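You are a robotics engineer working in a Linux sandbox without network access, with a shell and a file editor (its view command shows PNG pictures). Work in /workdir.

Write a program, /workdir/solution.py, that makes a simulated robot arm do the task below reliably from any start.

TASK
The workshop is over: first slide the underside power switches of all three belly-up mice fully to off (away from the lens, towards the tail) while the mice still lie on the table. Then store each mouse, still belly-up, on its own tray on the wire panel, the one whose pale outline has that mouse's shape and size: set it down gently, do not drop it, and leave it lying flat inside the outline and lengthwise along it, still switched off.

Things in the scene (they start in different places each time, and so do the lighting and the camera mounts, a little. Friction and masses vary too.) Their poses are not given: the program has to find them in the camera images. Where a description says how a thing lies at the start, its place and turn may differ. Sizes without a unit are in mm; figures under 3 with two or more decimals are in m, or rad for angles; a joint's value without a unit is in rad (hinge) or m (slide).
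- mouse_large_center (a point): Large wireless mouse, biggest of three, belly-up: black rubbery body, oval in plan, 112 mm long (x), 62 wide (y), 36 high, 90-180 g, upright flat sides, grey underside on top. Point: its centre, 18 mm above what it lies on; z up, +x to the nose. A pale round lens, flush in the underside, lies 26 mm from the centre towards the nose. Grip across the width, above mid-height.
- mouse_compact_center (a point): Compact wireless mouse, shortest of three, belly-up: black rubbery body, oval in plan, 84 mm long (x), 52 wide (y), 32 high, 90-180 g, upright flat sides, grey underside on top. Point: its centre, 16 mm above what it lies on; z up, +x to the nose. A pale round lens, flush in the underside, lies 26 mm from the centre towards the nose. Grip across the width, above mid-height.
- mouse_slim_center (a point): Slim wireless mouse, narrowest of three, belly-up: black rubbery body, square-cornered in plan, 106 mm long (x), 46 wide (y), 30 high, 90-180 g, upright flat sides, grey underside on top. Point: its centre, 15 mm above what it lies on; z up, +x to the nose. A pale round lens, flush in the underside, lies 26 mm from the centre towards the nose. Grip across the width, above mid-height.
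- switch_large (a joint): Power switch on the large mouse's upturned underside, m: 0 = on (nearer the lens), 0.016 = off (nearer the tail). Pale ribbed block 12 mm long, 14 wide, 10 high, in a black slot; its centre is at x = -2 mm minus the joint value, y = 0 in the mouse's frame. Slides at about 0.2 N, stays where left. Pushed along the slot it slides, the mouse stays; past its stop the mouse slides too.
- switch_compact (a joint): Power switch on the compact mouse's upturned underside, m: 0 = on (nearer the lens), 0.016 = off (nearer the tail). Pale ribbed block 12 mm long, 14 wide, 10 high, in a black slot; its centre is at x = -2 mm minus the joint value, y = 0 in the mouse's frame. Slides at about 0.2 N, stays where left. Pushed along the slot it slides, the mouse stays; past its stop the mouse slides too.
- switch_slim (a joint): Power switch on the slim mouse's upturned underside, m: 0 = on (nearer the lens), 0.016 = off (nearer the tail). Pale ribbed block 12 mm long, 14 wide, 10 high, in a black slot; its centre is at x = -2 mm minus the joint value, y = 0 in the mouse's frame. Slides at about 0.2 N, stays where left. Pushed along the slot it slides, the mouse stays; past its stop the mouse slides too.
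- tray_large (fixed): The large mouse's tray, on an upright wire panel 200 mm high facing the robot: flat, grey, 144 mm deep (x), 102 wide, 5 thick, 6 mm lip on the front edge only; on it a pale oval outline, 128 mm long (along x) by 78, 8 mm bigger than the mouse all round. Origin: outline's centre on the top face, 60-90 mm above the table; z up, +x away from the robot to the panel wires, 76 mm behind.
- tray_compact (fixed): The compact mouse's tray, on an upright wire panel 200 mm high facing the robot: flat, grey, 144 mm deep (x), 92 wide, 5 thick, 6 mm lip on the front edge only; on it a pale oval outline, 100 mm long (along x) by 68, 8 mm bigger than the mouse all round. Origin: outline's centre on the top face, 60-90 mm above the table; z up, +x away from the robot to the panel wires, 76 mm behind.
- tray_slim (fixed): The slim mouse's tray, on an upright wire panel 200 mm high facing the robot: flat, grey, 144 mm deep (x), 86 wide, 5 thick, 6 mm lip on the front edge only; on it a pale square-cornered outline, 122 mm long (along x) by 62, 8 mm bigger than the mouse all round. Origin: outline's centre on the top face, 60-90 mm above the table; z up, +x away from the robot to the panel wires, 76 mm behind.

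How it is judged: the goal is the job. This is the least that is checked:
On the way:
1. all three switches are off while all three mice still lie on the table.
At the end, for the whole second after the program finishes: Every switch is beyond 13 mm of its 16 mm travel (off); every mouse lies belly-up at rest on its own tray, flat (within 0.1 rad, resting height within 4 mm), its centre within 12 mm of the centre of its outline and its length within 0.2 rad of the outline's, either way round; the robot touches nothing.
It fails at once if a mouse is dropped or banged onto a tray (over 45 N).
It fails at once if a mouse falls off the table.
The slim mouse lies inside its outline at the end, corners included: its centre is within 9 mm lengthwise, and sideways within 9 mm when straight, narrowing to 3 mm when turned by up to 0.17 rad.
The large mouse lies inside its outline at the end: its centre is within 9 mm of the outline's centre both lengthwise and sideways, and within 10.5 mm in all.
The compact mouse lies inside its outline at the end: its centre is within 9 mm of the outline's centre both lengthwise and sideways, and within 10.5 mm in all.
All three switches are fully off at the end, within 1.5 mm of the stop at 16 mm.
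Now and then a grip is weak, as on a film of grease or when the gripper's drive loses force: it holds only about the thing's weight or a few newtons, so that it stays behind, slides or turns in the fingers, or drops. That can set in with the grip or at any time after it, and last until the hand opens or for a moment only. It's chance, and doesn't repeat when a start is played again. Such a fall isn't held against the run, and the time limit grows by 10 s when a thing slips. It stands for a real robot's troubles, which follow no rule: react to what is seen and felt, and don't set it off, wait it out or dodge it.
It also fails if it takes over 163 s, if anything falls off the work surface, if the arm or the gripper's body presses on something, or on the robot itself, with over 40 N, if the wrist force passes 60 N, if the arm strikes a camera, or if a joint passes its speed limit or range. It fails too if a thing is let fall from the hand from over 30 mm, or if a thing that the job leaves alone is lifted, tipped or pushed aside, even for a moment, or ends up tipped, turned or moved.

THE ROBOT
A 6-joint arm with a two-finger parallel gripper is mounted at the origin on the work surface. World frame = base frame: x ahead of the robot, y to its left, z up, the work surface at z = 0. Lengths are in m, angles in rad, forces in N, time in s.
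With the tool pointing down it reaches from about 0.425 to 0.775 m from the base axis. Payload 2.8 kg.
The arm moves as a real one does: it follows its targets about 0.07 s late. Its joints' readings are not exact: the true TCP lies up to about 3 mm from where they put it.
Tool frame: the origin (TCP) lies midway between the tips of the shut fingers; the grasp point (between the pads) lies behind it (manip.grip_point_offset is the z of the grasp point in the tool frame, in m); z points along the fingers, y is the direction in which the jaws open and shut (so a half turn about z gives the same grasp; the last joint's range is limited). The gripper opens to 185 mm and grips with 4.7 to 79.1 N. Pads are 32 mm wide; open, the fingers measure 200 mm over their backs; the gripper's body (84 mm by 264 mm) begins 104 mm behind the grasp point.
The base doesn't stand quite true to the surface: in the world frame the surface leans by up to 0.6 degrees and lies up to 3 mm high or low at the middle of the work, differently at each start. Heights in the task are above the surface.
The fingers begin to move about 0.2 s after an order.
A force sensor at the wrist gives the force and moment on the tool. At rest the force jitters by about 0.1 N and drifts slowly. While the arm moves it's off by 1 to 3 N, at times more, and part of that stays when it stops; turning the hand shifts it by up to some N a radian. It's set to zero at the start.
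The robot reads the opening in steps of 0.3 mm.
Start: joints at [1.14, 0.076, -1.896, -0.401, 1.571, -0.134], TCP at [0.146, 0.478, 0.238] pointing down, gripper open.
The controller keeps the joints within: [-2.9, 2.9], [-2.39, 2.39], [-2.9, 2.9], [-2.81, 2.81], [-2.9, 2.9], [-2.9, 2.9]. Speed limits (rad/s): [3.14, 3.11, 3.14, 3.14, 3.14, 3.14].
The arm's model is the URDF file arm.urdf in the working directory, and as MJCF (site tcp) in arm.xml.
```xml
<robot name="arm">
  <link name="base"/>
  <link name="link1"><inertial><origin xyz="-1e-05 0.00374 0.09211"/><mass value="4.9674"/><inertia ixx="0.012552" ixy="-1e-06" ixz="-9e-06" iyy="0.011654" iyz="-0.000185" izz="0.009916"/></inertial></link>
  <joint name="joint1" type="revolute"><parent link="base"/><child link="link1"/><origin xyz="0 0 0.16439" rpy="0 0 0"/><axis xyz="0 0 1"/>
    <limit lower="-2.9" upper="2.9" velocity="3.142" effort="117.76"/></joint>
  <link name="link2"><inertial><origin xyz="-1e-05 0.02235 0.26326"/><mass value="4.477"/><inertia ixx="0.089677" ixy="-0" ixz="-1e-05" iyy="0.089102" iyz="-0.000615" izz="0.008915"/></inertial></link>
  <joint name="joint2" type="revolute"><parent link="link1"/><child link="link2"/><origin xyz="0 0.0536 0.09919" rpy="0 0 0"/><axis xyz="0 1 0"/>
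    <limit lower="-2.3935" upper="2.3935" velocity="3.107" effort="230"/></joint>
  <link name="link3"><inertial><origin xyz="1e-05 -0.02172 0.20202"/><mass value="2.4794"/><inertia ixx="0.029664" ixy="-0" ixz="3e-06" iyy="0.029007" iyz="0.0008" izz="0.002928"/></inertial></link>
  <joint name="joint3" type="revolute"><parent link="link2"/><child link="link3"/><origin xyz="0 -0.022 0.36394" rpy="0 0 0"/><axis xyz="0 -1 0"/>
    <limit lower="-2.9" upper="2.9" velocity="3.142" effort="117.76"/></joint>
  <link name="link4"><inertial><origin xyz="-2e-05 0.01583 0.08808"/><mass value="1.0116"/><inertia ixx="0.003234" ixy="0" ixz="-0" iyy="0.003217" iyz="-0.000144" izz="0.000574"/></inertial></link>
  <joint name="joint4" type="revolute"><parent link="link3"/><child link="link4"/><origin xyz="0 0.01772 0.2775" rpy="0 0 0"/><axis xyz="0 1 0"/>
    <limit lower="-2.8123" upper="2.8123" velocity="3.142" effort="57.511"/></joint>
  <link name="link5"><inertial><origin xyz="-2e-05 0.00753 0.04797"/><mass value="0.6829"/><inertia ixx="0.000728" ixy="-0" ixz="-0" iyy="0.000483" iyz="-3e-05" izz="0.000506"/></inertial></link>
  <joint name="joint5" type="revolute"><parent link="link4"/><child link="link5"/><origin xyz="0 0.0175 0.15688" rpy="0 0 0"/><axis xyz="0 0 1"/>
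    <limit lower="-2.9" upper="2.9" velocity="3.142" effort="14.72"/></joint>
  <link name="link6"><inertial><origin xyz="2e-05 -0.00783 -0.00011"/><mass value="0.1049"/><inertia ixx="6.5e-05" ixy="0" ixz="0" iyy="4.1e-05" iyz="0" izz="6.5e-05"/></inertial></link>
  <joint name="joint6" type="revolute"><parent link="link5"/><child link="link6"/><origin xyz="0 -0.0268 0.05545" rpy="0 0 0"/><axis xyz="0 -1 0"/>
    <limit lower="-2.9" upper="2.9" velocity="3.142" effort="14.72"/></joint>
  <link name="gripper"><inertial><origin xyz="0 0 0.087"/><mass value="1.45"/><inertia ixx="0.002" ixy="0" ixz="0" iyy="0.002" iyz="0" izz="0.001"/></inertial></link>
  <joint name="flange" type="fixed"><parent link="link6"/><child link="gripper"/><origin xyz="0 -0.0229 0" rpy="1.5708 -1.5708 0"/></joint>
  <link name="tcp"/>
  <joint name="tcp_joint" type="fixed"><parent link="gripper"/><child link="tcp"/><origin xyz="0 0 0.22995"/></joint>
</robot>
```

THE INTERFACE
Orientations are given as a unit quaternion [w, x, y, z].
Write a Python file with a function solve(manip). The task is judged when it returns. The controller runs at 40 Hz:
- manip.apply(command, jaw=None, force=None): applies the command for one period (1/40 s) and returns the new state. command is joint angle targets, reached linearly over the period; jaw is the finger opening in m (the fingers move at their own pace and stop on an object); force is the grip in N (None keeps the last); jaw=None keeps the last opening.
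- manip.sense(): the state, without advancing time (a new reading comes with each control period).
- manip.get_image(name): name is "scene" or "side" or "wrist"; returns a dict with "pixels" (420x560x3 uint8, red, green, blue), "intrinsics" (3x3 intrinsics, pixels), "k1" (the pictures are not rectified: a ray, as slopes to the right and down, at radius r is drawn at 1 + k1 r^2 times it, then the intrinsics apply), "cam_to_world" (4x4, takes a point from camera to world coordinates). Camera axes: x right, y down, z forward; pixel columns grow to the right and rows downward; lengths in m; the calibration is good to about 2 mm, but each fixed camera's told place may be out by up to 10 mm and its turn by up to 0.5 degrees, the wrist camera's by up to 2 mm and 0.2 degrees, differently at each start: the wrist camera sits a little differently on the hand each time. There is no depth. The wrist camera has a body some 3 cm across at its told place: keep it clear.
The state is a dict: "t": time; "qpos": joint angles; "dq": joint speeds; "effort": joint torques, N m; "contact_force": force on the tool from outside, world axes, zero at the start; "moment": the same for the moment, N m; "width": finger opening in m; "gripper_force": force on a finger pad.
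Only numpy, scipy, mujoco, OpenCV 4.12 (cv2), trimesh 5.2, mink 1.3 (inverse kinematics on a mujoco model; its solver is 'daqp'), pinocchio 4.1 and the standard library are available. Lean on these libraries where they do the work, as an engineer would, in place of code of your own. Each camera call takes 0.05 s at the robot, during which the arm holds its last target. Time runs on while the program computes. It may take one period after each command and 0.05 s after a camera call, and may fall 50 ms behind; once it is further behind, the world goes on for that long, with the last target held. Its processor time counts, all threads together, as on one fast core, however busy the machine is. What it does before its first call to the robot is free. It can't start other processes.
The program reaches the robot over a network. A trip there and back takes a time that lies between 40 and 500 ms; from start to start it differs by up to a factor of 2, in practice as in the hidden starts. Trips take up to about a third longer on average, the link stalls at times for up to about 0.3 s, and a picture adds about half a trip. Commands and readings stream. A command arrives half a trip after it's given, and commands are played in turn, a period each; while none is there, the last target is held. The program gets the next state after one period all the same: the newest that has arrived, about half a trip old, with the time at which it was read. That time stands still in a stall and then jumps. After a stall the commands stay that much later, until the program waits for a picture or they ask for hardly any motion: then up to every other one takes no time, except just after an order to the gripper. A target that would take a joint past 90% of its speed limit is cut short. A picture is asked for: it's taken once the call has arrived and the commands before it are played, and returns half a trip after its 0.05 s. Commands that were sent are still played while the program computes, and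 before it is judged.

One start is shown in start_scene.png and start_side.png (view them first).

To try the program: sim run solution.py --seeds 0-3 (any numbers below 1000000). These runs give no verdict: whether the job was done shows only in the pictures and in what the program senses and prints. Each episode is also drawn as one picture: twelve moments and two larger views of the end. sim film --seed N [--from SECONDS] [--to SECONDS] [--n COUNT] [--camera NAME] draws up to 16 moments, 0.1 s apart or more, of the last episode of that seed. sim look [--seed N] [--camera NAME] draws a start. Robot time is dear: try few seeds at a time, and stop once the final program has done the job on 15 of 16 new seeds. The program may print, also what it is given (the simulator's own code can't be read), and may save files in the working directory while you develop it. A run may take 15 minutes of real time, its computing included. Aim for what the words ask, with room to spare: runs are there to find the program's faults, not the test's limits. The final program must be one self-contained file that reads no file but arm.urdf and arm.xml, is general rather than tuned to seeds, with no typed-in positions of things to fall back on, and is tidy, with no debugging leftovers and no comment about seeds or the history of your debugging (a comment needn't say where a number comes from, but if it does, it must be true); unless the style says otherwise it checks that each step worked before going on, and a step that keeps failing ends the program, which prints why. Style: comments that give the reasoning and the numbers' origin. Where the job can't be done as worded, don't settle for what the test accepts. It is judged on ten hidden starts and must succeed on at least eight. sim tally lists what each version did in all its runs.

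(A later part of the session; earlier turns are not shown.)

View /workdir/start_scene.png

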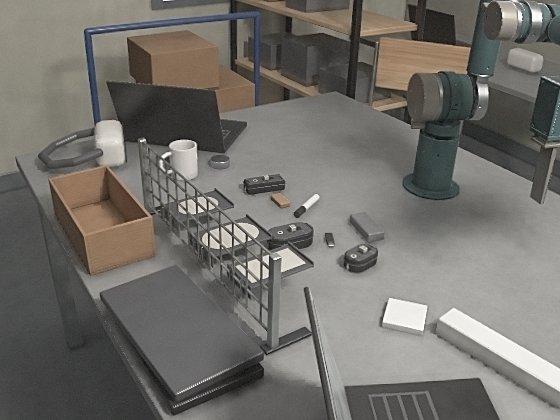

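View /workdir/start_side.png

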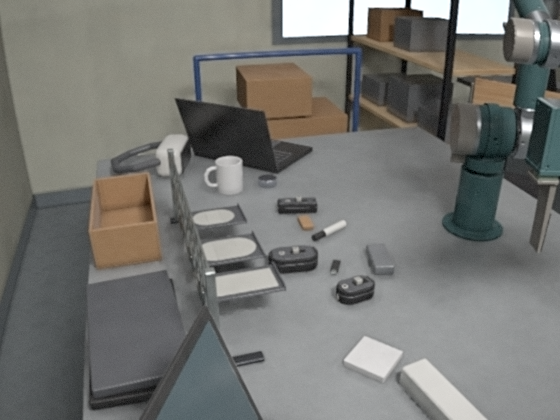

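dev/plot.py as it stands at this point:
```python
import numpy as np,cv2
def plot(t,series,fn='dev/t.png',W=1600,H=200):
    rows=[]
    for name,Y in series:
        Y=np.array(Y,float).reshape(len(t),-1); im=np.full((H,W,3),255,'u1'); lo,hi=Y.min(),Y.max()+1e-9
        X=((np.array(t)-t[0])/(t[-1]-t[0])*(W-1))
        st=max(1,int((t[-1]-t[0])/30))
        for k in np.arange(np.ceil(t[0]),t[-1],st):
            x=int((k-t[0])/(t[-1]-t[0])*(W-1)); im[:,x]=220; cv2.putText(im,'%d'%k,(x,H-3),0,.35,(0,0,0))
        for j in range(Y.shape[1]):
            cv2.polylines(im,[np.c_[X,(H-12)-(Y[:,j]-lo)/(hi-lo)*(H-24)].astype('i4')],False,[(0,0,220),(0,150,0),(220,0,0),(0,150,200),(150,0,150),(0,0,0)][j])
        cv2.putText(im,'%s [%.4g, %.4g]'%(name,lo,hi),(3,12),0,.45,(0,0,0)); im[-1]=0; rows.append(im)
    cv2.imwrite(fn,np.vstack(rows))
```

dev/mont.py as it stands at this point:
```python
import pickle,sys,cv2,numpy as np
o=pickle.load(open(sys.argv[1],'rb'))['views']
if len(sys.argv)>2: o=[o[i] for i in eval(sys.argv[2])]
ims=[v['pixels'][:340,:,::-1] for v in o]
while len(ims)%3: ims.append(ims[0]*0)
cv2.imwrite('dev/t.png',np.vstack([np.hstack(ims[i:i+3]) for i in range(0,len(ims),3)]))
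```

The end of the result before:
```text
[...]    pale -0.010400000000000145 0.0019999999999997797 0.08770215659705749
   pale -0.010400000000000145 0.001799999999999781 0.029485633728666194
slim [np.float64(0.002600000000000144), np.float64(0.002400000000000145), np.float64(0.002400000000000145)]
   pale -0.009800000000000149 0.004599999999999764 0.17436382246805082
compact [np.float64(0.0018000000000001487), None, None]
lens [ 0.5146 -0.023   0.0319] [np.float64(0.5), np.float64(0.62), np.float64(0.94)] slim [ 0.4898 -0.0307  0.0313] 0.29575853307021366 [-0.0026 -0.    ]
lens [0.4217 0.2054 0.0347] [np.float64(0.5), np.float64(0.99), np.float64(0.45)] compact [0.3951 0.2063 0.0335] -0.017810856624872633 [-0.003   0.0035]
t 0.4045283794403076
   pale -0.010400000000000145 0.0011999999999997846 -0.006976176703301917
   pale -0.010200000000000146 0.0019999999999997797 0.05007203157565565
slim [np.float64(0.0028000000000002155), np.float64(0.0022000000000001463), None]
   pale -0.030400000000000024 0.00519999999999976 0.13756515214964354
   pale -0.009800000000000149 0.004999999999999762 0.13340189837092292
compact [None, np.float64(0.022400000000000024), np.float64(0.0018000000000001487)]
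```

```bash
cd /workdir; cat > dev/task.py <<'E'


# ---------------------------------------------------------------- the arm

PERIOD = 1 / 40
POINTING_DOWN = np.diag([1.0, -1.0, -1.0, 1.0])
CAMERA_AHEAD = 0.07  # the wrist camera's told place along the tool's x axis


class Arm:
    """Straight-line moves with the tool pointing down; `yaw` is the heading of the tool's x axis."""

    def __init__(self, manip):
        self.manip = manip
        self.model = mink.Configuration(mujoco.MjModel.from_xml_path("arm.xml"))
        self.goal = mink.FrameTask("tcp", "site", position_cost=1.0, orientation_cost=0.3)
        self.state = manip.sense()
        self.joints = np.array(self.state["qpos"])
        self.position, self.yaw = self.hand()[:3, 3], yaw_of(self.hand())
        self.jaw = self.state["width"]

    def hand(self):
        """The tool's pose by the newest joint readings."""
        self.model.update(np.array(self.state["qpos"]))
        return self.model.get_transform_frame_to_world("tcp", "site").as_matrix()

    def step(self, **gripper):
        self.state = self.manip.apply(self.joints, **gripper)

    def step_to(self, position, yaw):
        self.goal.set_target(mink.SE3.from_matrix(flat_pose(position, yaw) @ POINTING_DOWN))
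        self.model.update(self.joints)
        for _ in range(8):
            change = mink.solve_ik(self.model, [self.goal], 1.0, "daqp", 1e-9)
            self.model.integrate_inplace(change, 1.0)
            if np.abs(change).max() < 0.002:
                break
        if np.abs(self.goal.compute_error(self.model)).max() > 0.001:
            raise StepFailed(f"the arm cannot reach {np.round(position, 3)}")
        self.joints, self.position, self.yaw = self.model.q, np.array(position, float), yaw
        self.step()

    def move(self, position, yaw=None, speed=0.4, watch=None):
        start, start_yaw = self.position, self.yaw
        shift, turn = position - start, 0 if yaw is None else yaw - start_yaw
        distance = np.linalg.norm(shift)
        # A minimum-jerk move peaks at 1.875 d/T in speed and 5.8 d/T^2 in acceleration.
        duration = max(1.875 * distance / speed, np.sqrt(5.8 * distance / 1.5),
                       1.875 * abs(turn) / 1.8, np.sqrt(5.8 * abs(turn) / 6), 0.1)
        for u in np.linspace(0, 1, int(duration / PERIOD) + 2)[1:]:
            share = u ** 3 * (10 - 15 * u + 6 * u ** 2)
            self.step_to(start + share * shift, start_yaw + share * turn)
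            if watch:
                watch()

    def move_to_height(self, z, **options):
        self.move(np.r_[self.position[:2], z], **options)

    def settle(self):
        """Hold until the readings, which arrive late, show the arm at rest at its target."""
        for _ in range(80):
            self.step()
            if (np.abs(self.state["qpos"] - self.joints).max() < 0.005
                    and np.abs(self.state["dq"]).max() < 0.015):
                return
        raise StepFailed("the arm does not come to rest at its target")

    def look(self):
        self.settle()
        image = self.manip.get_image("wrist")
        self.state = self.manip.sense()
        return View(image, self.hand(), self.state["width"])

    def order_jaw(self, opening, force=None):
        self.jaw = opening
        self.step(jaw=opening, force=force)

    def wait_for_jaw(self):
        for _ in range(100):
            if abs(self.state["width"] - self.jaw) < 0.0015:
                return
            self.step()
        raise StepFailed("the fingers do not reach the ordered opening")

    def resting_force(self):
        self.settle()
        readings = []
        for _ in range(5):
            self.step()
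            readings.append(self.state["contact_force"])
        return np.mean(readings, axis=0)

    def touch_down(self, lowest):
        """Creep down until something pushes back; returns the height of the touch, or None."""
        rest = self.resting_force()[2]
        lag = self.hand()[2, 3] - self.position[2]
        while self.position[2] > lowest:
            z = self.hand()[2, 3]
            if self.state["contact_force"][2] - rest > 3.5:
                self.step_to(np.r_[self.position[:2], z - lag], self.yaw)
                return z
            may_advance = z - lag - self.position[2] < 0.002
            self.step_to(self.position - [0, 0, may_advance * 0.008 * PERIOD], self.yaw)
        return None


# ---------------------------------------------------------------- the job

GRIP_FORCE = 30
TRIES = 4


class Slip(Exception):
    """The mouse has moved in the fingers or left them."""


def overlap(pose_a, size_a, pose_b, size_b):
    boxes = [((1000 * pose[0, 3], 1000 * pose[1, 3]), (1000 * size[0], 1000 * size[1]),
              np.degrees(yaw_of(pose))) for pose, size in ((pose_a, size_a), (pose_b, size_b))]
    return cv2.rotatedRectangleIntersection(*boxes)[0] != cv2.INTERSECT_NONE


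def bearing(pose):
    return np.arctan2(pose[1, 3], pose[0, 3])


class Job:
    def __init__(self, manip):
        self.arm = Arm(manip)
        self.grasp_depth = -manip.grip_point_offset
        self.mice, self.trays, self.stored = {}, {}, []

    def say(self, text):
        print(f"{self.arm.state['t']:6.1f} s  {text}")

    def survey(self):
        arm = self.arm
        arm.move_to_height(0.25)
        arm.order_jaw(0.185)
        views = []
        for x, y in ((0.43, 0.26), (0.43, 0.09), (0.43, -0.09), (0.43, -0.26),
                     (0.56, -0.18), (0.56, 0.0), (0.56, 0.18)):
            arm.move([x, y, 0.25], 0.0)
            views.append(arm.look())
        return views

    def trays_over(self, pose, size):
        return [kind for kind, tray in self.trays.items() if tray[2, 3] > pose[2, 3] and overlap(
            pose, size, tray @ flat_pose([(TRAY_FRONT + TRAY_BACK) / 2, 0, 0], 0),
            (TRAY_BACK - TRAY_FRONT, kind.tray_width))]

    def hover_height(self):
        return max([0.11] + [tray[2, 3] + 0.015 + (kind in self.stored) * (kind.height + SWITCH_HEIGHT)
                             for kind, tray in self.trays.items()])

    def switch_value(self, kind, yaw):
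        """Look straight down on a mouse's switch; also brings the mouse's pose up to date."""
        arm, mouse = self.arm, self.mice[kind]
        over = place(flat_pose(place(mouse, [-0.01, 0, 0]), yaw), [-0.03, 0, 0])
        arm.move(np.r_[over[:2], self.hover_height()], yaw)
        view = arm.look()
        expected = place(mouse, [LENS_X, 0, 0])
        spots = [view.origin + ray * (expected[2] - view.origin[2]) / ray[2] for ray in view.lens_rays([expected[2]])]
        lens = min(spots, key=lambda p: np.linalg.norm(p - expected))
        pose = flat_pose(lens, guess_yaw([view], lens, kind)) @ flat_pose([-LENS_X, 0, 0], 0)
        pose, support = fit_edges([view], mouse_edges(kind), pose, (0.01, 0.01, 1e-5, 1e-4, 1e-4, 0.2), (0.003, 0.0015))
        self.say(f'{kind.name} moved {place(np.linalg.inv(mouse), pose[:3,3])} dyaw {yaw_of(pose)-yaw_of(mouse):.3f} support {support:.2f}')
        self.mice[kind] = pose
        return read_switch(view, pose)

    def switch_off(self, kind):
        arm = self.arm
        yaw = nearest_turn(yaw_of(self.mice[kind]) + np.pi / 2, self.side_yaw)
        arm.order_jaw(0.030, 20)
        for attempt in range(TRIES):
            slid = self.switch_value(kind, yaw)
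            self.say(f'{kind.name} switch {slid}')
            if slid > SWITCH_TRAVEL - 0.0008:
                return
            mouse = self.mice[kind]
            start = place(mouse, [SWITCH_ON_X - slid + SWITCH_LENGTH / 2 + 0.006 - arm.jaw / 2, 0, 0])
            end = place(mouse, [SWITCH_ON_X - SWITCH_TRAVEL + SWITCH_LENGTH / 2 - 0.002 * (attempt + 1) - arm.jaw / 2, 0, 0])
            arm.move(np.r_[start[:2], arm.position[2]])
            arm.wait_for_jaw()
            arm.move(start + [0, 0, 0.006])
            z = arm.touch_down(start[2] - 0.008)
            self.say(f'touch {z - start[2]:.4f}')
            arm.move(np.r_[start[:2], z + 0.004])
            arm.move(np.r_[end[:2], z + 0.004], speed=0.04)
            arm.settle()
            arm.move(np.r_[place(flat_pose(end, yaw_of(mouse)), [0.003, 0, 0])[:2], z + 0.005])
            arm.move_to_height(self.hover_height())
        raise StepFailed(f"the {kind.name} mouse's switch does not go off")

    def locate(self, kind):
        arm, mouse = self.arm, self.mice[kind]
        yaw = nearest_turn(yaw_of(mouse), bearing(mouse))
        views = []
        for offset in ([-0.03, 0.07, 0], [-0.02, 0, 0]):
            over = place(flat_pose(mouse[:3, 3], yaw), offset)
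            arm.move(np.r_[over[:2], max(self.hover_height(), mouse[2, 3] + 0.06)], yaw)
            views.append(arm.look())
        found = find_mice(views, [kind], place(mouse, [LENS_X, 0, 0]))
        if kind not in found:
            found = find_mice(self.survey(), [kind])
            if kind not in found:
                raise StepFailed(f"the {kind.name} mouse is not to be seen lying belly-up")
            self.mice[kind] = found[kind]
            return self.locate(kind)
        self.mice[kind] = found[kind]
        self.say(f'{kind.name} switch {read_switch(views[-1], found[kind])}')

    def in_hand(self, kind, expected):
        view = self.arm.look()
        pose, support = fit_edges([view], mouse_edges(kind), view.hand @ expected, (0.01, 0.005, 0.01, 0.01, 0.1, 0.05), (0.004, 0.002))
        seen = np.linalg.inv(view.hand) @ pose
        d = np.linalg.inv(expected) @ seen
        self.say(f'in hand d={d[:3,3]} rot={cv2.Rodrigues(d[:3,:3])[0].ravel()} support {support:.2f} F={self.arm.state["contact_force"]} w={self.arm.state["width"]:.4f} g={self.arm.state["gripper_force"]:.1f}')
        return seen, support

    def check_hold(self, kind, held):
        seen, support = self.in_hand(kind, held)
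        d = np.linalg.inv(held) @ seen
        if support < 0.5 or np.linalg.norm(d[:3, 3]) > 0.005:
            raise Slip("it has moved in the fingers")

    def carry(self, kind):
        arm, mouse, tray = self.arm, self.mice[kind], self.trays[kind]
        yaw = nearest_turn(yaw_of(mouse), bearing(mouse))
        arm.order_jaw(kind.width + 0.016, GRIP_FORCE)
        for back in np.arange(0, 0.021, 0.002):
            grasp = flat_pose(mouse[:3, 3], yaw) @ flat_pose([-back, 0, -kind.height / 2 + 0.005 - self.grasp_depth], 0)
            if not self.trays_over(grasp, (PAD_WIDTH + 0.008, arm.jaw + 0.032)):
                break
        else:
            raise StepFailed("no room for the fingers")
        self.say(f'grasp back {back}')
        arm.move(np.r_[grasp[:2, 3], arm.position[2]], yaw)
        arm.wait_for_jaw()
        arm.move(grasp[:3, 3], speed=0.2)
        arm.settle()
        arm.order_jaw(kind.width - 0.012, GRIP_FORCE)
        for _ in range(60):
            arm.step()
            if arm.state['gripper_force'] > 0.8 * GRIP_FORCE:
                break
        held, support = self.in_hand(kind, np.linalg.inv(arm.hand()) @ mouse)
        base = arm.position[2]
        hang = kind.height - (mouse[2, 3] - base)  # TCP above the mouse's back

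        def watch():
            if arm.state["width"] < kind.width - 0.005:
                raise Slip("it has left the fingers")

        try:
            roofs = [self.trays[k][2, 3] - 0.011 - mouse[2, 3] for k in self.trays_over(mouse, (kind.length + 0.016, kind.width + 0.016))]
            arm.move_to_height(base + min(roofs + [0.02]), watch=watch)
            self.check_hold(kind, held)
            line = TRAY_FRONT - np.hypot(kind.length, kind.width) / 2 - back - 0.006
            here = place(np.linalg.inv(tray), arm.position)
            if here[0] > line:
                arm.move(place(tray, [line, here[1], here[2]]), watch=watch)
            arm.move_to_height(max(arm.position[2], 0.06 + hang), watch=watch)
            offset = place(POINTING_DOWN, held[:3, 3])
            arm.move(place(tray, [line, -offset[1], LIP + 0.012 + hang]), yaw_of(tray), watch=watch)
            self.check_hold(kind, held)
            arm.move(place(tray, [-offset[0], -offset[1], LIP + 0.012 + hang]), watch=watch, speed=0.3)
            arm.move_to_height(tray[2, 3] + hang + 0.005, watch=watch)
            self.check_hold(kind, held)
            z = arm.touch_down(tray[2, 3] + hang - 0.007)
            self.say(f'touch {None if z is None else z - tray[2, 3] - hang}')
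        except Slip as slip:
            self.say(f'SLIP {slip}')
            for _ in range(3):
                self.in_hand(kind, held)
        self.mice[kind] = flat_pose(place(arm.hand(), held[:3, 3]), yaw_of(arm.hand() @ held))
        arm.order_jaw(kind.width + 0.016)
        arm.wait_for_jaw()
        self.stored.append(kind)
        arm.move_to_height(max(self.hover_height(), arm.position[2]))

    def store(self, kind):
        for attempt in range(TRIES):
            self.locate(kind)
            off = np.linalg.inv(self.trays[kind]) @ self.mice[kind]
            self.say(f'{kind.name} off {off[:3,3] - [0,0,kind.height]} {nearest_turn(yaw_of(off), 0):.3f}')
            if np.abs(off[:3, 3] - [0, 0, kind.height]).max() < 0.005:
                return
            self.carry(kind)
        raise StepFailed('store')

    def run(self):
        views = self.survey()
        self.trays, self.mice = find_trays(views[4:]), find_mice(views)
        self.side_yaw = -np.pi / 2
        for kind in sorted(KINDS, key=lambda k: -self.mice[k][1, 3]):
            self.switch_off(kind)
        for kind in sorted(KINDS, key=lambda k: -self.mice[k][0, 3]):
            self.store(kind)


def solve(manip):
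    np.set_printoptions(precision=4, suppress=True)
    try:
        Job(manip).run()
    except StepFailed as failure:
        print(f"Stopped: {failure}")
E
cat > dev/rec.py <<'E'


_solve = solve
def solve(manip):
    import pickle, os, traceback
    class Rec:
        grip_point_offset = manip.grip_point_offset
        log, pics = [], []
        def apply(s, q, **k):
            st = manip.apply(q, **k); s.log.append((np.array(q), st, k)); return st
        def sense(s): return manip.sense()
        def get_image(s, n):
            im = manip.get_image(n); s.pics.append(dict(im, name=n, state=manip.sense())); return im
    r = Rec()
    try: _solve(r)
    except Exception: print(traceback.format_exc())
    n = 0
    while os.path.exists(f'dev/r{n}.pkl'): n += 1
    pickle.dump(dict(log=r.log, views=r.pics), open(f'dev/r{n}.pkl', 'wb')); print('saved', n)
E
cat dev/vision.py dev/task.py dev/rec.py > dev/try.py; sim run dev/try.py --seeds 1
```

```text
seed 1: ran (75.28 s, 1.24 s of it while the program computed)
  peaks (forces smoothed over 0.04 s; joint_speed as a share of its limit): {'wrist_N': 32.38, 'joint_speed': 0.63}
  printed:
    tray large [0.5978 0.2099 0.0849] 0.07354842893091232 1.0
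    tray compact [ 0.6203 -0.1     0.0831] 0.07118050585026683 1.0
    tray slim [0.6089 0.0549 0.0695] 0.07292554643428176 1.0
    lens [0.4219 0.2059 0.034 ] [np.float64(0.47), np.float64(0.98), np.float64(0.45)] compact [0.395  0.2064 0.0329] -0.01977991653264581 [ 0.0031 -0.01  ]
    lens [ 0.514  -0.0228  0.0318] [np.float64(0.46), np.float64(0.54), np.float64(0.95)] slim [ 0.4897 -0.0306  0.031 ] 0.2954975584926885 [-0.0061 -0.0042]
    lens [ 0.4512 -0.3019  0.0388] [np.float64(1.0), np.float64(0.52), np.float64(0.41)] large [ 0.4256 -0.2982  0.0386] -0.14635024666978072 [-0.011  -0.0055]
      12.0 s  compact moved [ 0.0036 -0.0008  0.0001] dyaw -0.002 support 0.99
       pale -0.009800000000000149 0.0013999999999997834 -0.0014471628377146772
      12.0 s  compact switch 0.0018000000000001487
      14.4 s  touch 0.0009
      17.1 s  compact moved [-0.001 -0.     0.   ] dyaw 0.003 support 1.00
       pale -0.023600000000000065 -0.012000000000000136 0.0025907818187761444
      17.1 s  compact switch 0.015600000000000067
      18.6 s  slim moved [ 0.0028 -0.0012 -0.0001] dyaw -0.001 support 1.00
       pale -0.010400000000000145 0.0009999999999997858 -0.0017342737441610745
      18.6 s  slim switch 0.002400000000000145
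      21.1 s  touch 0.0006
      23.7 s  slim moved [-0.0001 -0.      0.    ] dyaw -0.001 support 1.00
       pale -0.023800000000000064 -0.012000000000000136 0.00160839157314413
      23.7 s  slim switch 0.015800000000000064
      25.3 s  large moved [ 0.0037 -0.0011 -0.0003] dyaw 0.004 support 1.00
       pale -0.007600000000000162 0.0033999999999997713 -0.003041838134637709
      25.3 s  large switch 0.0006000000000002288
      28.0 s  touch -0.0001
      30.6 s  large moved [-0.0003  0.0001  0.    ] dyaw -0.001 support 1.00
       pale -0.023400000000000067 -0.011600000000000138 0.002055626992863324
      30.6 s  large switch 0.015400000000000068
    lens [ 0.5139 -0.0237  0.0316] [np.float64(0.5), np.float64(0.59), np.float64(1.0)] slim [ 0.4894 -0.0311  0.032 ] 0.2936308176290828 [-0.0066  0.0226]
       pale -0.023600000000000065 -0.010600000000000144 0.052315529477847844
      33.9 s  slim switch 0.015600000000000067
      33.9 s  slim off [-0.1255 -0.0771 -0.0675] 0.221
      34.0 s  grasp back 0.0
      36.3 s  in hand d=[-0.0002  0.0021 -0.0002] rot=[ 0.002   0.0245 -0.0022] support 0.97 F=[-1.4288 -0.1662 -0.9362] w=0.0458 g=30.0
      37.1 s  in hand d=[0.0001 0.     0.001 ] rot=[ 0.0014  0.0047 -0.0014] support 1.00 F=[-1.2746 -0.3845 -0.9606] w=0.0458 g=30.0
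      38.6 s  in hand d=[-0.0002  0.      0.0002] rot=[ 0.0014  0.0181 -0.0031] support 1.00 F=[-1.4335 -0.1175 -1.1527] w=0.0458 g=30.0
      40.2 s  in hand d=[-0.     -0.      0.0001] rot=[ 0.0016  0.0125 -0.0027] support 1.00 F=[-1.8168  0.052  -0.7658] w=0.0458 g=30.0
      41.8 s  touch 0.00029704411527271823
    lens [0.6354 0.0569 0.1006] [np.float64(0.65), np.float64(0.55), np.float64(1.0)] slim [0.6095 0.0548 0.0999] 0.07392013271940315 [-0.0034  0.0157]
       pale -0.023400000000000067 -0.010600000000000144 0.04869435885944373
      44.5 s  slim switch 0.015400000000000068
      44.5 s  slim off [ 0.0006 -0.0002  0.0004] 0.001
    lens [ 0.4516 -0.3021  0.0391] [np.float64(1.0), np.float64(0.4), np.float64(0.35)] large [ 0.4258 -0.2983  0.0386] -0.14488651992912144 [-0.0061 -0.0037]
       pale -0.023200000000000068 -0.010800000000000143 0.05100357197037947
      47.3 s  large switch 0.01520000000000007
      47.3 s  large off [-0.2089 -0.4943 -0.0823] -0.218
      47.4 s  grasp back 0.0
      49.7 s  in hand d=[-0.      0.0026 -0.0004] rot=[0.0008 0.0194 0.0016] support 0.96 F=[-1.8374  1.0049  0.902 ] w=0.0619 g=30.0
      50.5 s  in hand d=[-0.0002  0.0001  0.0003] rot=[ 0.0008  0.0022 -0.0012] support 0.98 F=[-1.8773  0.0079 -1.0629] w=0.0619 g=30.0
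      53.5 s  in hand d=[-0.0001 -0.0001 -0.0002] rot=[ 0.0004 -0.0002 -0.0003] support 0.93 F=[-1.8045 -0.0734 -1.4038] w=0.0619 g=30.0
      55.1 s  in hand d=[-0.0001 -0.     -0.0001] rot=[ 0.0007 -0.0056  0.0008] support 0.98 F=[-1.6354  0.1736 -1.4717] w=0.0619 g=30.0
      56.8 s  touch 0.0008453447180634191
    lens [0.6246 0.2117 0.1212] [np.float64(1.0), np.float64(0.41), np.float64(0.37)] large [0.5983 0.2098 0.1219] 0.07577113135511739 [-0.0049  0.0062]
       pale -0.023200000000000068 -0.010400000000000145 0.04929553423265143
      59.6 s  large switch 0.01520000000000007
      59.6 s  large off [ 0.0005 -0.0002  0.0009] 0.002
    lens [0.4201 0.2054 0.0325] [np.float64(0.42), np.float64(0.99), np.float64(0.42)] compact [0.3944 0.2063 0.034 ] -0.021125732705678496 [-0.0044 -0.0022]
       pale -0.023400000000000067 -0.010800000000000143 0.052512892509987585
      62.0 s  compact switch 0.015400000000000068
      62.0 s  compact off [-0.2036  0.3215 -0.0811] -0.092
      62.1 s  grasp back 0.0
      64.5 s  in hand d=[-0.0001  0.0019 -0.0003] rot=[-0.0023 -0.0048  0.001 ] support 0.94 F=[-1.6207  0.7163  0.6502] w=0.0518 g=30.0
      65.3 s  in hand d=[-0.0002 -0.0001  0.0002] rot=[-0.0013  0.0084 -0.0005] support 0.98 F=[-1.5939  0.3676 -1.0924] w=0.0518 g=30.0
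      67.6 s  in hand d=[-0.0001  0.     -0.    ] rot=[-0.0016  0.0204 -0.0013] support 0.98 F=[-1.7613 -0.0569 -1.1665] w=0.0518 g=30.0
      69.0 s  in hand d=[-0.0001  0.     -0.    ] rot=[-0.0015  0.0163 -0.0016] support 0.98 F=[-1.8362 -0.2498 -0.9458] w=0.0518 g=30.0
      70.9 s  touch 0.00021325464795807908
    lens [ 0.647  -0.0983  0.1167] [np.float64(0.45), np.float64(0.99), np.float64(0.43)] compact [ 0.6209 -0.1     0.1159] 0.07010736061478001 [-0.0107  0.0006]
       pale -0.023400000000000067 -0.010400000000000145 0.04664305685297521
      73.6 s  compact switch 0.015400000000000068
      73.6 s  compact off [ 0.0006 -0.0001  0.0008] -0.001
    saved 0
seed 1 drawn, picture: /workdir/pics/film_4_1.png
1 run
```

View /workdir/pics/film_4_1.png

```bash
cd /workdir; cat > dev/a4.py <<'E'
import pickle,numpy as np,mujoco,sys
from plot import plot
m=mujoco.MjModel.from_xml_path('arm.xml');d=mujoco.MjData(m)
def fk(q): d.qpos[:]=q;mujoco.mj_kinematics(m,d);return d.site_xpos[0].copy()
L=pickle.load(open(f'dev/r{sys.argv[1]}.pkl','rb'))['log']
L=[(q,s) for q,s,k in L if float(sys.argv[2])<=s['t']<=float(sys.argv[3])]
t=[s['t'] for q,s in L]
if len(sys.argv)>4:
    for q,s in L: print('%.3f cmd %.1f z %.1f'%(s['t'],fk(q)[2]*1e3,fk(s['qpos'])[2]*1e3),np.round(s['contact_force'],1),np.round(s['moment'],2),'%.1f %.1f'%(s['width']*1e3,s['gripper_force']))
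else: plot(t,[('z',[(fk(s['qpos'])[2],fk(q)[2]) for q,s in L]),('xy',[fk(s['qpos'])[:2] for q,s in L]),('F',[s['contact_force'] for q,s in L]),('w',[s['width'] for q,s in L]),('g',[s['gripper_force'] for q,s in L])],fn='dev/t2.png')
E
python dev/a4.py 0 10 75; python dev/a4.py 0 13.6 14.8 p;echo; python dev/a4.py 0 56.3 57.3 p;  python dev/mont.py dev/r0.pkl "[7,8,9,13,14,15,16,17,18,19,20,12]"
```

View /workdir/dev/t2.png

View /workdir/dev/t.png

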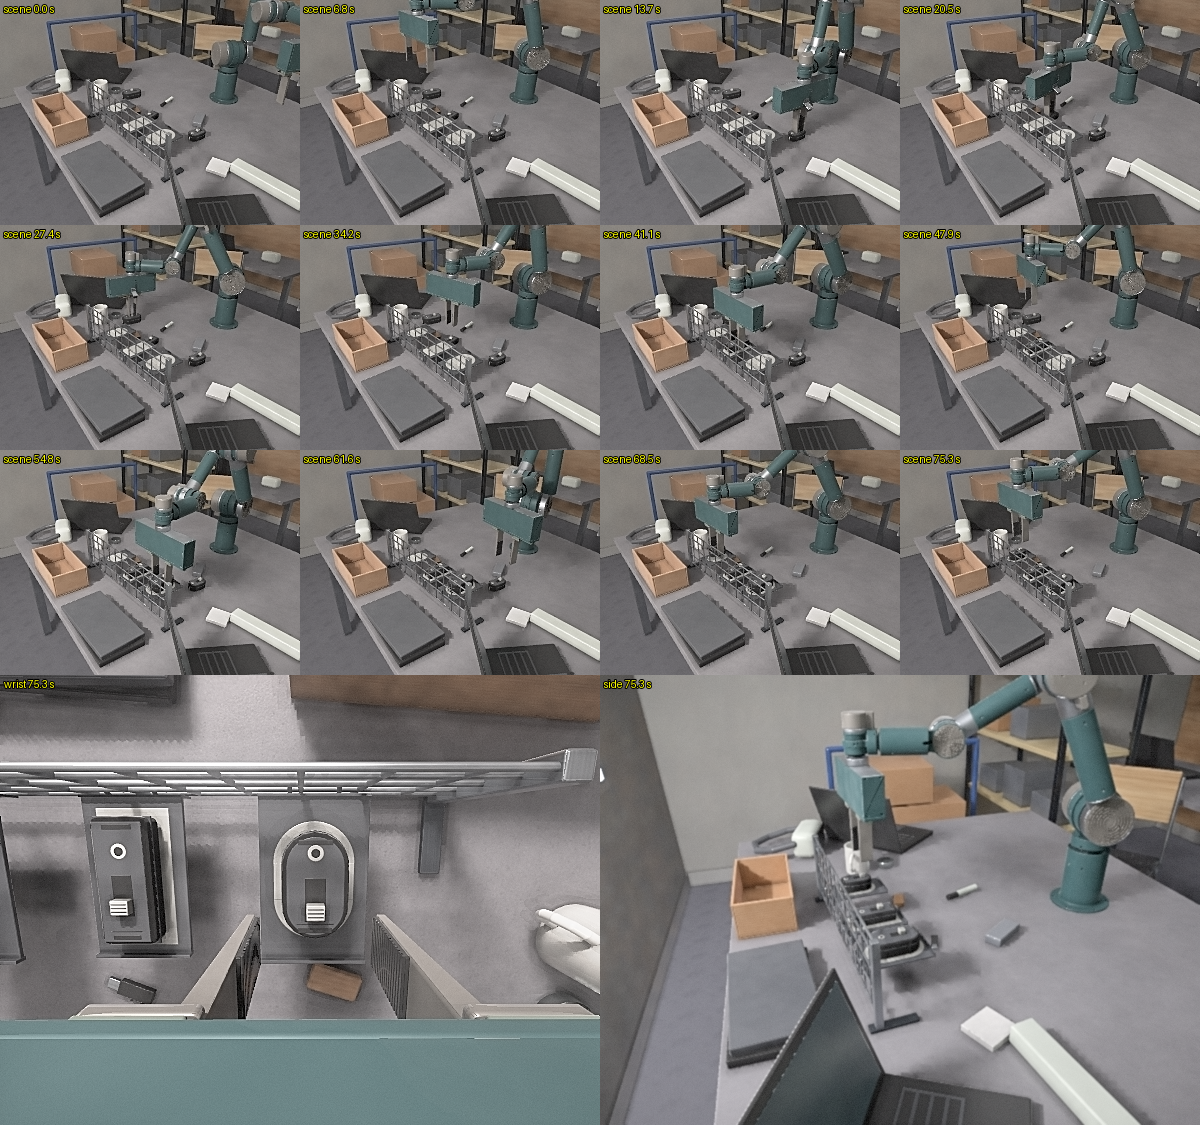

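```text
13.600 cmd 37.4 z 39.8 [-2.2  1.8 -0.1] [-0.02  0.01 -0.05] 30.0 0.0
13.625 cmd 37.4 z 40.0 [-1.9  2.2  0.3] [-0.01  0.01 -0.04] 30.0 0.0
13.650 cmd 37.4 z 40.0 [-1.9  2.4  0.1] [ 0.    0.02 -0.05] 30.0 0.0
13.675 cmd 37.4 z 39.9 [-1.9  2.2  0.2] [-0.01  0.01 -0.04] 30.0 0.0
13.700 cmd 37.4 z 39.7 [-2.   2.1 -0.3] [-0.02  0.01 -0.04] 30.0 0.0
13.725 cmd 37.4 z 39.4 [-2.   2.2 -0.4] [-0.02  0.01 -0.05] 30.0 0.0
13.758 cmd 37.2 z 39.1 [-1.9  2.3 -0.1] [-0.02  0.02 -0.04] 30.0 0.0
13.783 cmd 37.0 z 38.8 [-2.1  2.1 -0.2] [-0.01  0.01 -0.04] 30.0 0.0
13.808 cmd 36.8 z 38.7 [-1.7  2.  -0.4] [-0.02  0.02 -0.05] 30.0 0.0
13.825 cmd 36.6 z 38.6 [-1.7  2.3 -0.6] [-0.02  0.01 -0.04] 30.0 0.0
13.850 cmd 36.4 z 38.4 [-1.9  2.4 -0.6] [-0.02  0.03 -0.04] 30.0 0.0
13.875 cmd 36.2 z 38.3 [-1.9  2.2 -0.1] [-0.02  0.02 -0.04] 30.0 0.0
13.908 cmd 36.2 z 38.2 [-1.9  2.3 -0.1] [-0.02  0.01 -0.04] 30.0 0.0
13.933 cmd 36.0 z 38.0 [-2.1  2.5 -0. ] [-0.01  0.01 -0.05] 30.0 0.0
13.950 cmd 35.8 z 37.8 [-2.3  2.5 -0.1] [-0.01  0.02 -0.05] 30.0 0.0
13.975 cmd 35.6 z 37.6 [-2.   2.5  0.1] [-0.02  0.01 -0.04] 30.0 0.0
14.000 cmd 35.4 z 37.3 [-1.9  2.2 -0. ] [-0.01  0.01 -0.04] 30.0 0.0
14.033 cmd 35.2 z 36.9 [-2.   2.3 -0.2] [-0.02  0.02 -0.04] 30.0 0.0
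14.050 cmd 35.0 z 36.8 [-2.   2.1  0.1] [-0.03  0.02 -0.05] 30.0 0.0
14.075 cmd 34.8 z 36.6 [-2.   2.4 -0. ] [-0.02  0.02 -0.04] 30.0 0.0
14.100 cmd 34.6 z 36.4 [-2.1  2.5  0.2] [-0.02  0.02 -0.05] 30.0 0.0
14.125 cmd 34.4 z 36.3 [-1.9  2.4  0. ] [-0.02  0.02 -0.04] 30.0 0.0
14.158 cmd 34.2 z 36.0 [-1.9  2.5  0.4] [-0.02  0.02 -0.05] 30.0 0.0
14.183 cmd 34.0 z 35.8 [-1.2  2.3  0.6] [-0.01 -0.01 -0.04] 30.0 0.0
14.200 cmd 33.8 z 35.7 [-1.7  2.4  0.6] [-0.01 -0.   -0.04] 30.0 0.0
14.233 cmd 33.6 z 35.3 [-2.   2.3  0.7] [-0.02  0.   -0.04] 30.0 0.0
14.258 cmd 33.4 z 35.0 [-2.1  2.   0.6] [-0.02  0.02 -0.04] 30.0 0.0
14.283 cmd 33.2 z 34.7 [-2.3  2.3  0.4] [-0.01  0.02 -0.04] 30.0 0.0
14.308 cmd 33.0 z 34.5 [-2.1  2.2  0.1] [-0.02  0.02 -0.04] 30.0 0.0
14.333 cmd 32.8 z 34.2 [-2.3  2.2  0.2] [-0.02  0.02 -0.05] 30.0 0.0
14.358 cmd 32.6 z 34.0 [-2.6  2.1  2.7] [-0.02  0.05 -0.05] 30.0 1.9
14.375 cmd 32.4 z 33.9 [-6.4  0.7 10.1] [-0.43  1.24 -0.01] 30.0 4.7
14.400 cmd 33.9 z 33.9 [-10.8  -1.1  17.4] [-0.88  2.56  0.02] 30.0 8.6
14.433 cmd 34.0 z 33.8 [-13.8  -2.3  23. ] [-1.22  3.42  0.06] 30.0 11.5
14.450 cmd 34.7 z 33.8 [-15.3  -2.8  25.4] [-1.35  3.78  0.06] 30.0 12.7
14.483 cmd 35.9 z 33.8 [-17.9  -3.9  30.5] [-1.65  4.57  0.09] 30.0 15.2
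14.500 cmd 37.1 z 33.7 [-17.1  -3.7  31.7] [-1.58  4.37  0.08] 30.0 16.0
14.525 cmd 37.8 z 33.7 [-16.   -3.4  29.4] [-1.49  4.09  0.08] 30.0 14.8
14.558 cmd 37.9 z 33.8 [-12.   -1.6  17.6] [-1.08  2.83  0.04] 30.0 8.8
14.575 cmd 37.9 z 33.9 [-5.   1.2 10.8] [-0.42  0.95 -0.  ] 30.0 5.5
14.600 cmd 37.9 z 34.1 [1.8 3.9 3.3] [ 0.29 -0.77 -0.07] 30.0 2.0
14.633 cmd 37.9 z 34.1 [-2.2  2.6 -1.2] [-0.03  0.05 -0.04] 30.0 0.0
14.658 cmd 37.9 z 34.5 [-2.3  2.2 -0.5] [-0.02  0.07 -0.04] 30.0 0.0
14.675 cmd 37.9 z 34.9 [-2.   2.2 -0.3] [-0.04  0.05 -0.04] 30.0 0.0
14.700 cmd 37.9 z 35.4 [-1.8  2.3  0.2] [-0.01  0.03 -0.04] 30.0 0.0
14.725 cmd 37.9 z 35.9 [-2.   2.3  0.6] [-0.01 -0.   -0.04] 30.0 0.0
14.750 cmd 37.9 z 36.2 [-1.7  2.2  0.2] [-0.01 -0.   -0.04] 30.0 0.0
14.775 cmd 37.9 z 36.3 [-1.8  2.3  0.1] [-0.02  0.   -0.05] 30.0 0.0
14.800 cmd 37.9 z 36.4 [-1.9  2.2 -0. ] [-0.02  0.01 -0.05] 30.0 0.0

56.317 cmd 99.0 z 100.0 [-1.7  0.3 -1.5] [-0.02 -0.   -0.01] 61.9 30.0
56.333 cmd 99.0 z 99.9 [-1.7  0.2 -1.4] [-0.01 -0.   -0.01] 61.9 30.0
56.367 cmd 98.8 z 99.8 [-1.5  0.4 -1.4] [-0.01 -0.01 -0.01] 61.9 30.0
56.383 cmd 98.6 z 99.7 [-1.6  0.2 -1. ] [-0.02 -0.01 -0.01] 61.9 30.0
56.417 cmd 98.6 z 99.5 [-1.5 -0.1 -1.2] [-0.03  0.   -0.01] 61.9 30.0
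56.433 cmd 98.4 z 99.4 [-1.6 -0.2 -1.2] [-0.01 -0.01  0.  ] 61.9 30.0
56.467 cmd 98.4 z 99.2 [-1.7 -0.2 -1.5] [-0.02  0.   -0.01] 61.9 30.0
56.483 cmd 98.2 z 99.1 [-1.6 -0.2 -1.4] [-0.02  0.01 -0.01] 61.9 30.0
56.517 cmd 98.0 z 98.8 [-1.4 -0.2 -1.4] [-0.02 -0.   -0.01] 61.9 30.0
56.533 cmd 97.8 z 98.7 [-1.6 -0.2 -1.7] [-0.02  0.   -0.01] 61.9 30.0
56.567 cmd 97.6 z 98.5 [-1.6 -0.2 -1.7] [-0.02 -0.01 -0.02] 61.9 30.0
56.583 cmd 97.4 z 98.4 [-1.5 -0.2 -1.7] [-0.02 -0.   -0.  ] 61.9 30.0
56.608 cmd 97.4 z 98.3 [-1.5 -0.2 -1.5] [-0.02  0.01 -0.  ] 61.9 30.0
56.642 cmd 97.2 z 98.2 [-1.7 -0.1 -1.4] [-0.02 -0.   -0.  ] 61.9 30.0
56.658 cmd 97.0 z 98.1 [-1.5  0.1 -1.6] [-0.01  0.   -0.  ] 61.9 30.0
56.692 cmd 97.0 z 97.9 [-1.5 -0.  -1.4] [-0.02 -0.   -0.01] 61.9 30.0
56.717 cmd 96.8 z 97.7 [-1.2  0.2 -1.5] [-0.01 -0.   -0.01] 61.9 30.0
56.733 cmd 96.6 z 97.5 [-1.5  0.1 -1.3] [-0.02  0.   -0.  ] 61.9 30.0
56.767 cmd 96.4 z 97.3 [-1.9 -0.1 -0.5] [-0.03  0.09 -0.  ] 61.9 30.0
56.783 cmd 96.2 z 97.3 [-4.5 -1.1  2.8] [-0.15  0.64  0.05] 61.9 30.0
56.817 cmd 98.3 z 97.3 [-3.  -0.5  1.6] [-0.05  0.36  0.03] 61.9 30.0
56.833 cmd 98.3 z 97.3 [-4.  -0.8  2.3] [-0.09  0.55  0.05] 61.9 30.0
56.858 cmd 98.3 z 97.2 [-4.7 -0.7  4. ] [-0.14  0.75  0.06] 61.9 30.0
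56.883 cmd 98.3 z 97.2 [-5.4 -1.4  6.1] [-0.18  1.    0.08] 61.9 30.0
56.908 cmd 98.3 z 97.2 [-6.1 -1.5  7. ] [-0.18  1.15  0.09] 61.9 30.0
56.933 cmd 98.3 z 97.2 [-6.  -1.5  6.7] [-0.19  1.1   0.09] 61.9 30.0
56.958 cmd 98.3 z 97.2 [-6.1 -1.5  6.6] [-0.17  1.09  0.09] 61.9 30.0
56.983 cmd 98.3 z 97.2 [-6.1 -1.5  6.6] [-0.17  1.1   0.08] 61.9 30.0
57.008 cmd 98.3 z 97.2 [-6.  -1.5  6.6] [-0.18  1.09  0.09] 61.9 30.0
57.042 cmd 98.3 z 97.2 [-5.9 -1.5  6.6] [-0.17  1.1   0.09] 61.9 30.0
57.058 cmd 98.3 z 97.2 [-5.9 -1.4  6.7] [-0.17  1.09  0.09] 61.9 30.0
57.083 cmd 98.3 z 97.2 [-6.  -1.5  6.5] [-0.18  1.1   0.09] 61.9 30.0
57.108 cmd 98.3 z 97.2 [-3.   0.6  2.3] [ 0.12  0.29 -0.  ] 62.2 2.1
57.133 cmd 98.3 z 97.1 [-2.3 -0.7 -0.8] [-0.1   0.05 -0.01] 64.0 0.0
57.158 cmd 98.3 z 97.2 [-1.7  0.1  0.6] [-0.   -0.   -0.01] 67.1 0.0
57.183 cmd 98.3 z 97.1 [-1.7  0.3  0.2] [-0.02 -0.   -0.01] 70.7 0.0
57.208 cmd 98.3 z 97.1 [-1.6  0.3  0.1] [-0.02 -0.01 -0.01] 73.8 0.0
57.233 cmd 98.3 z 97.0 [-1.8  0.6  0.1] [-0.01 -0.02 -0.01] 75.4 0.0
57.258 cmd 98.3 z 96.9 [-1.7  0.3 -0.6] [-0.03  0.   -0.01] 76.4 0.0
57.283 cmd 98.3 z 96.8 [-1.5  0.5 -0.2] [-0.01 -0.01 -0.01] 77.2 0.0
```

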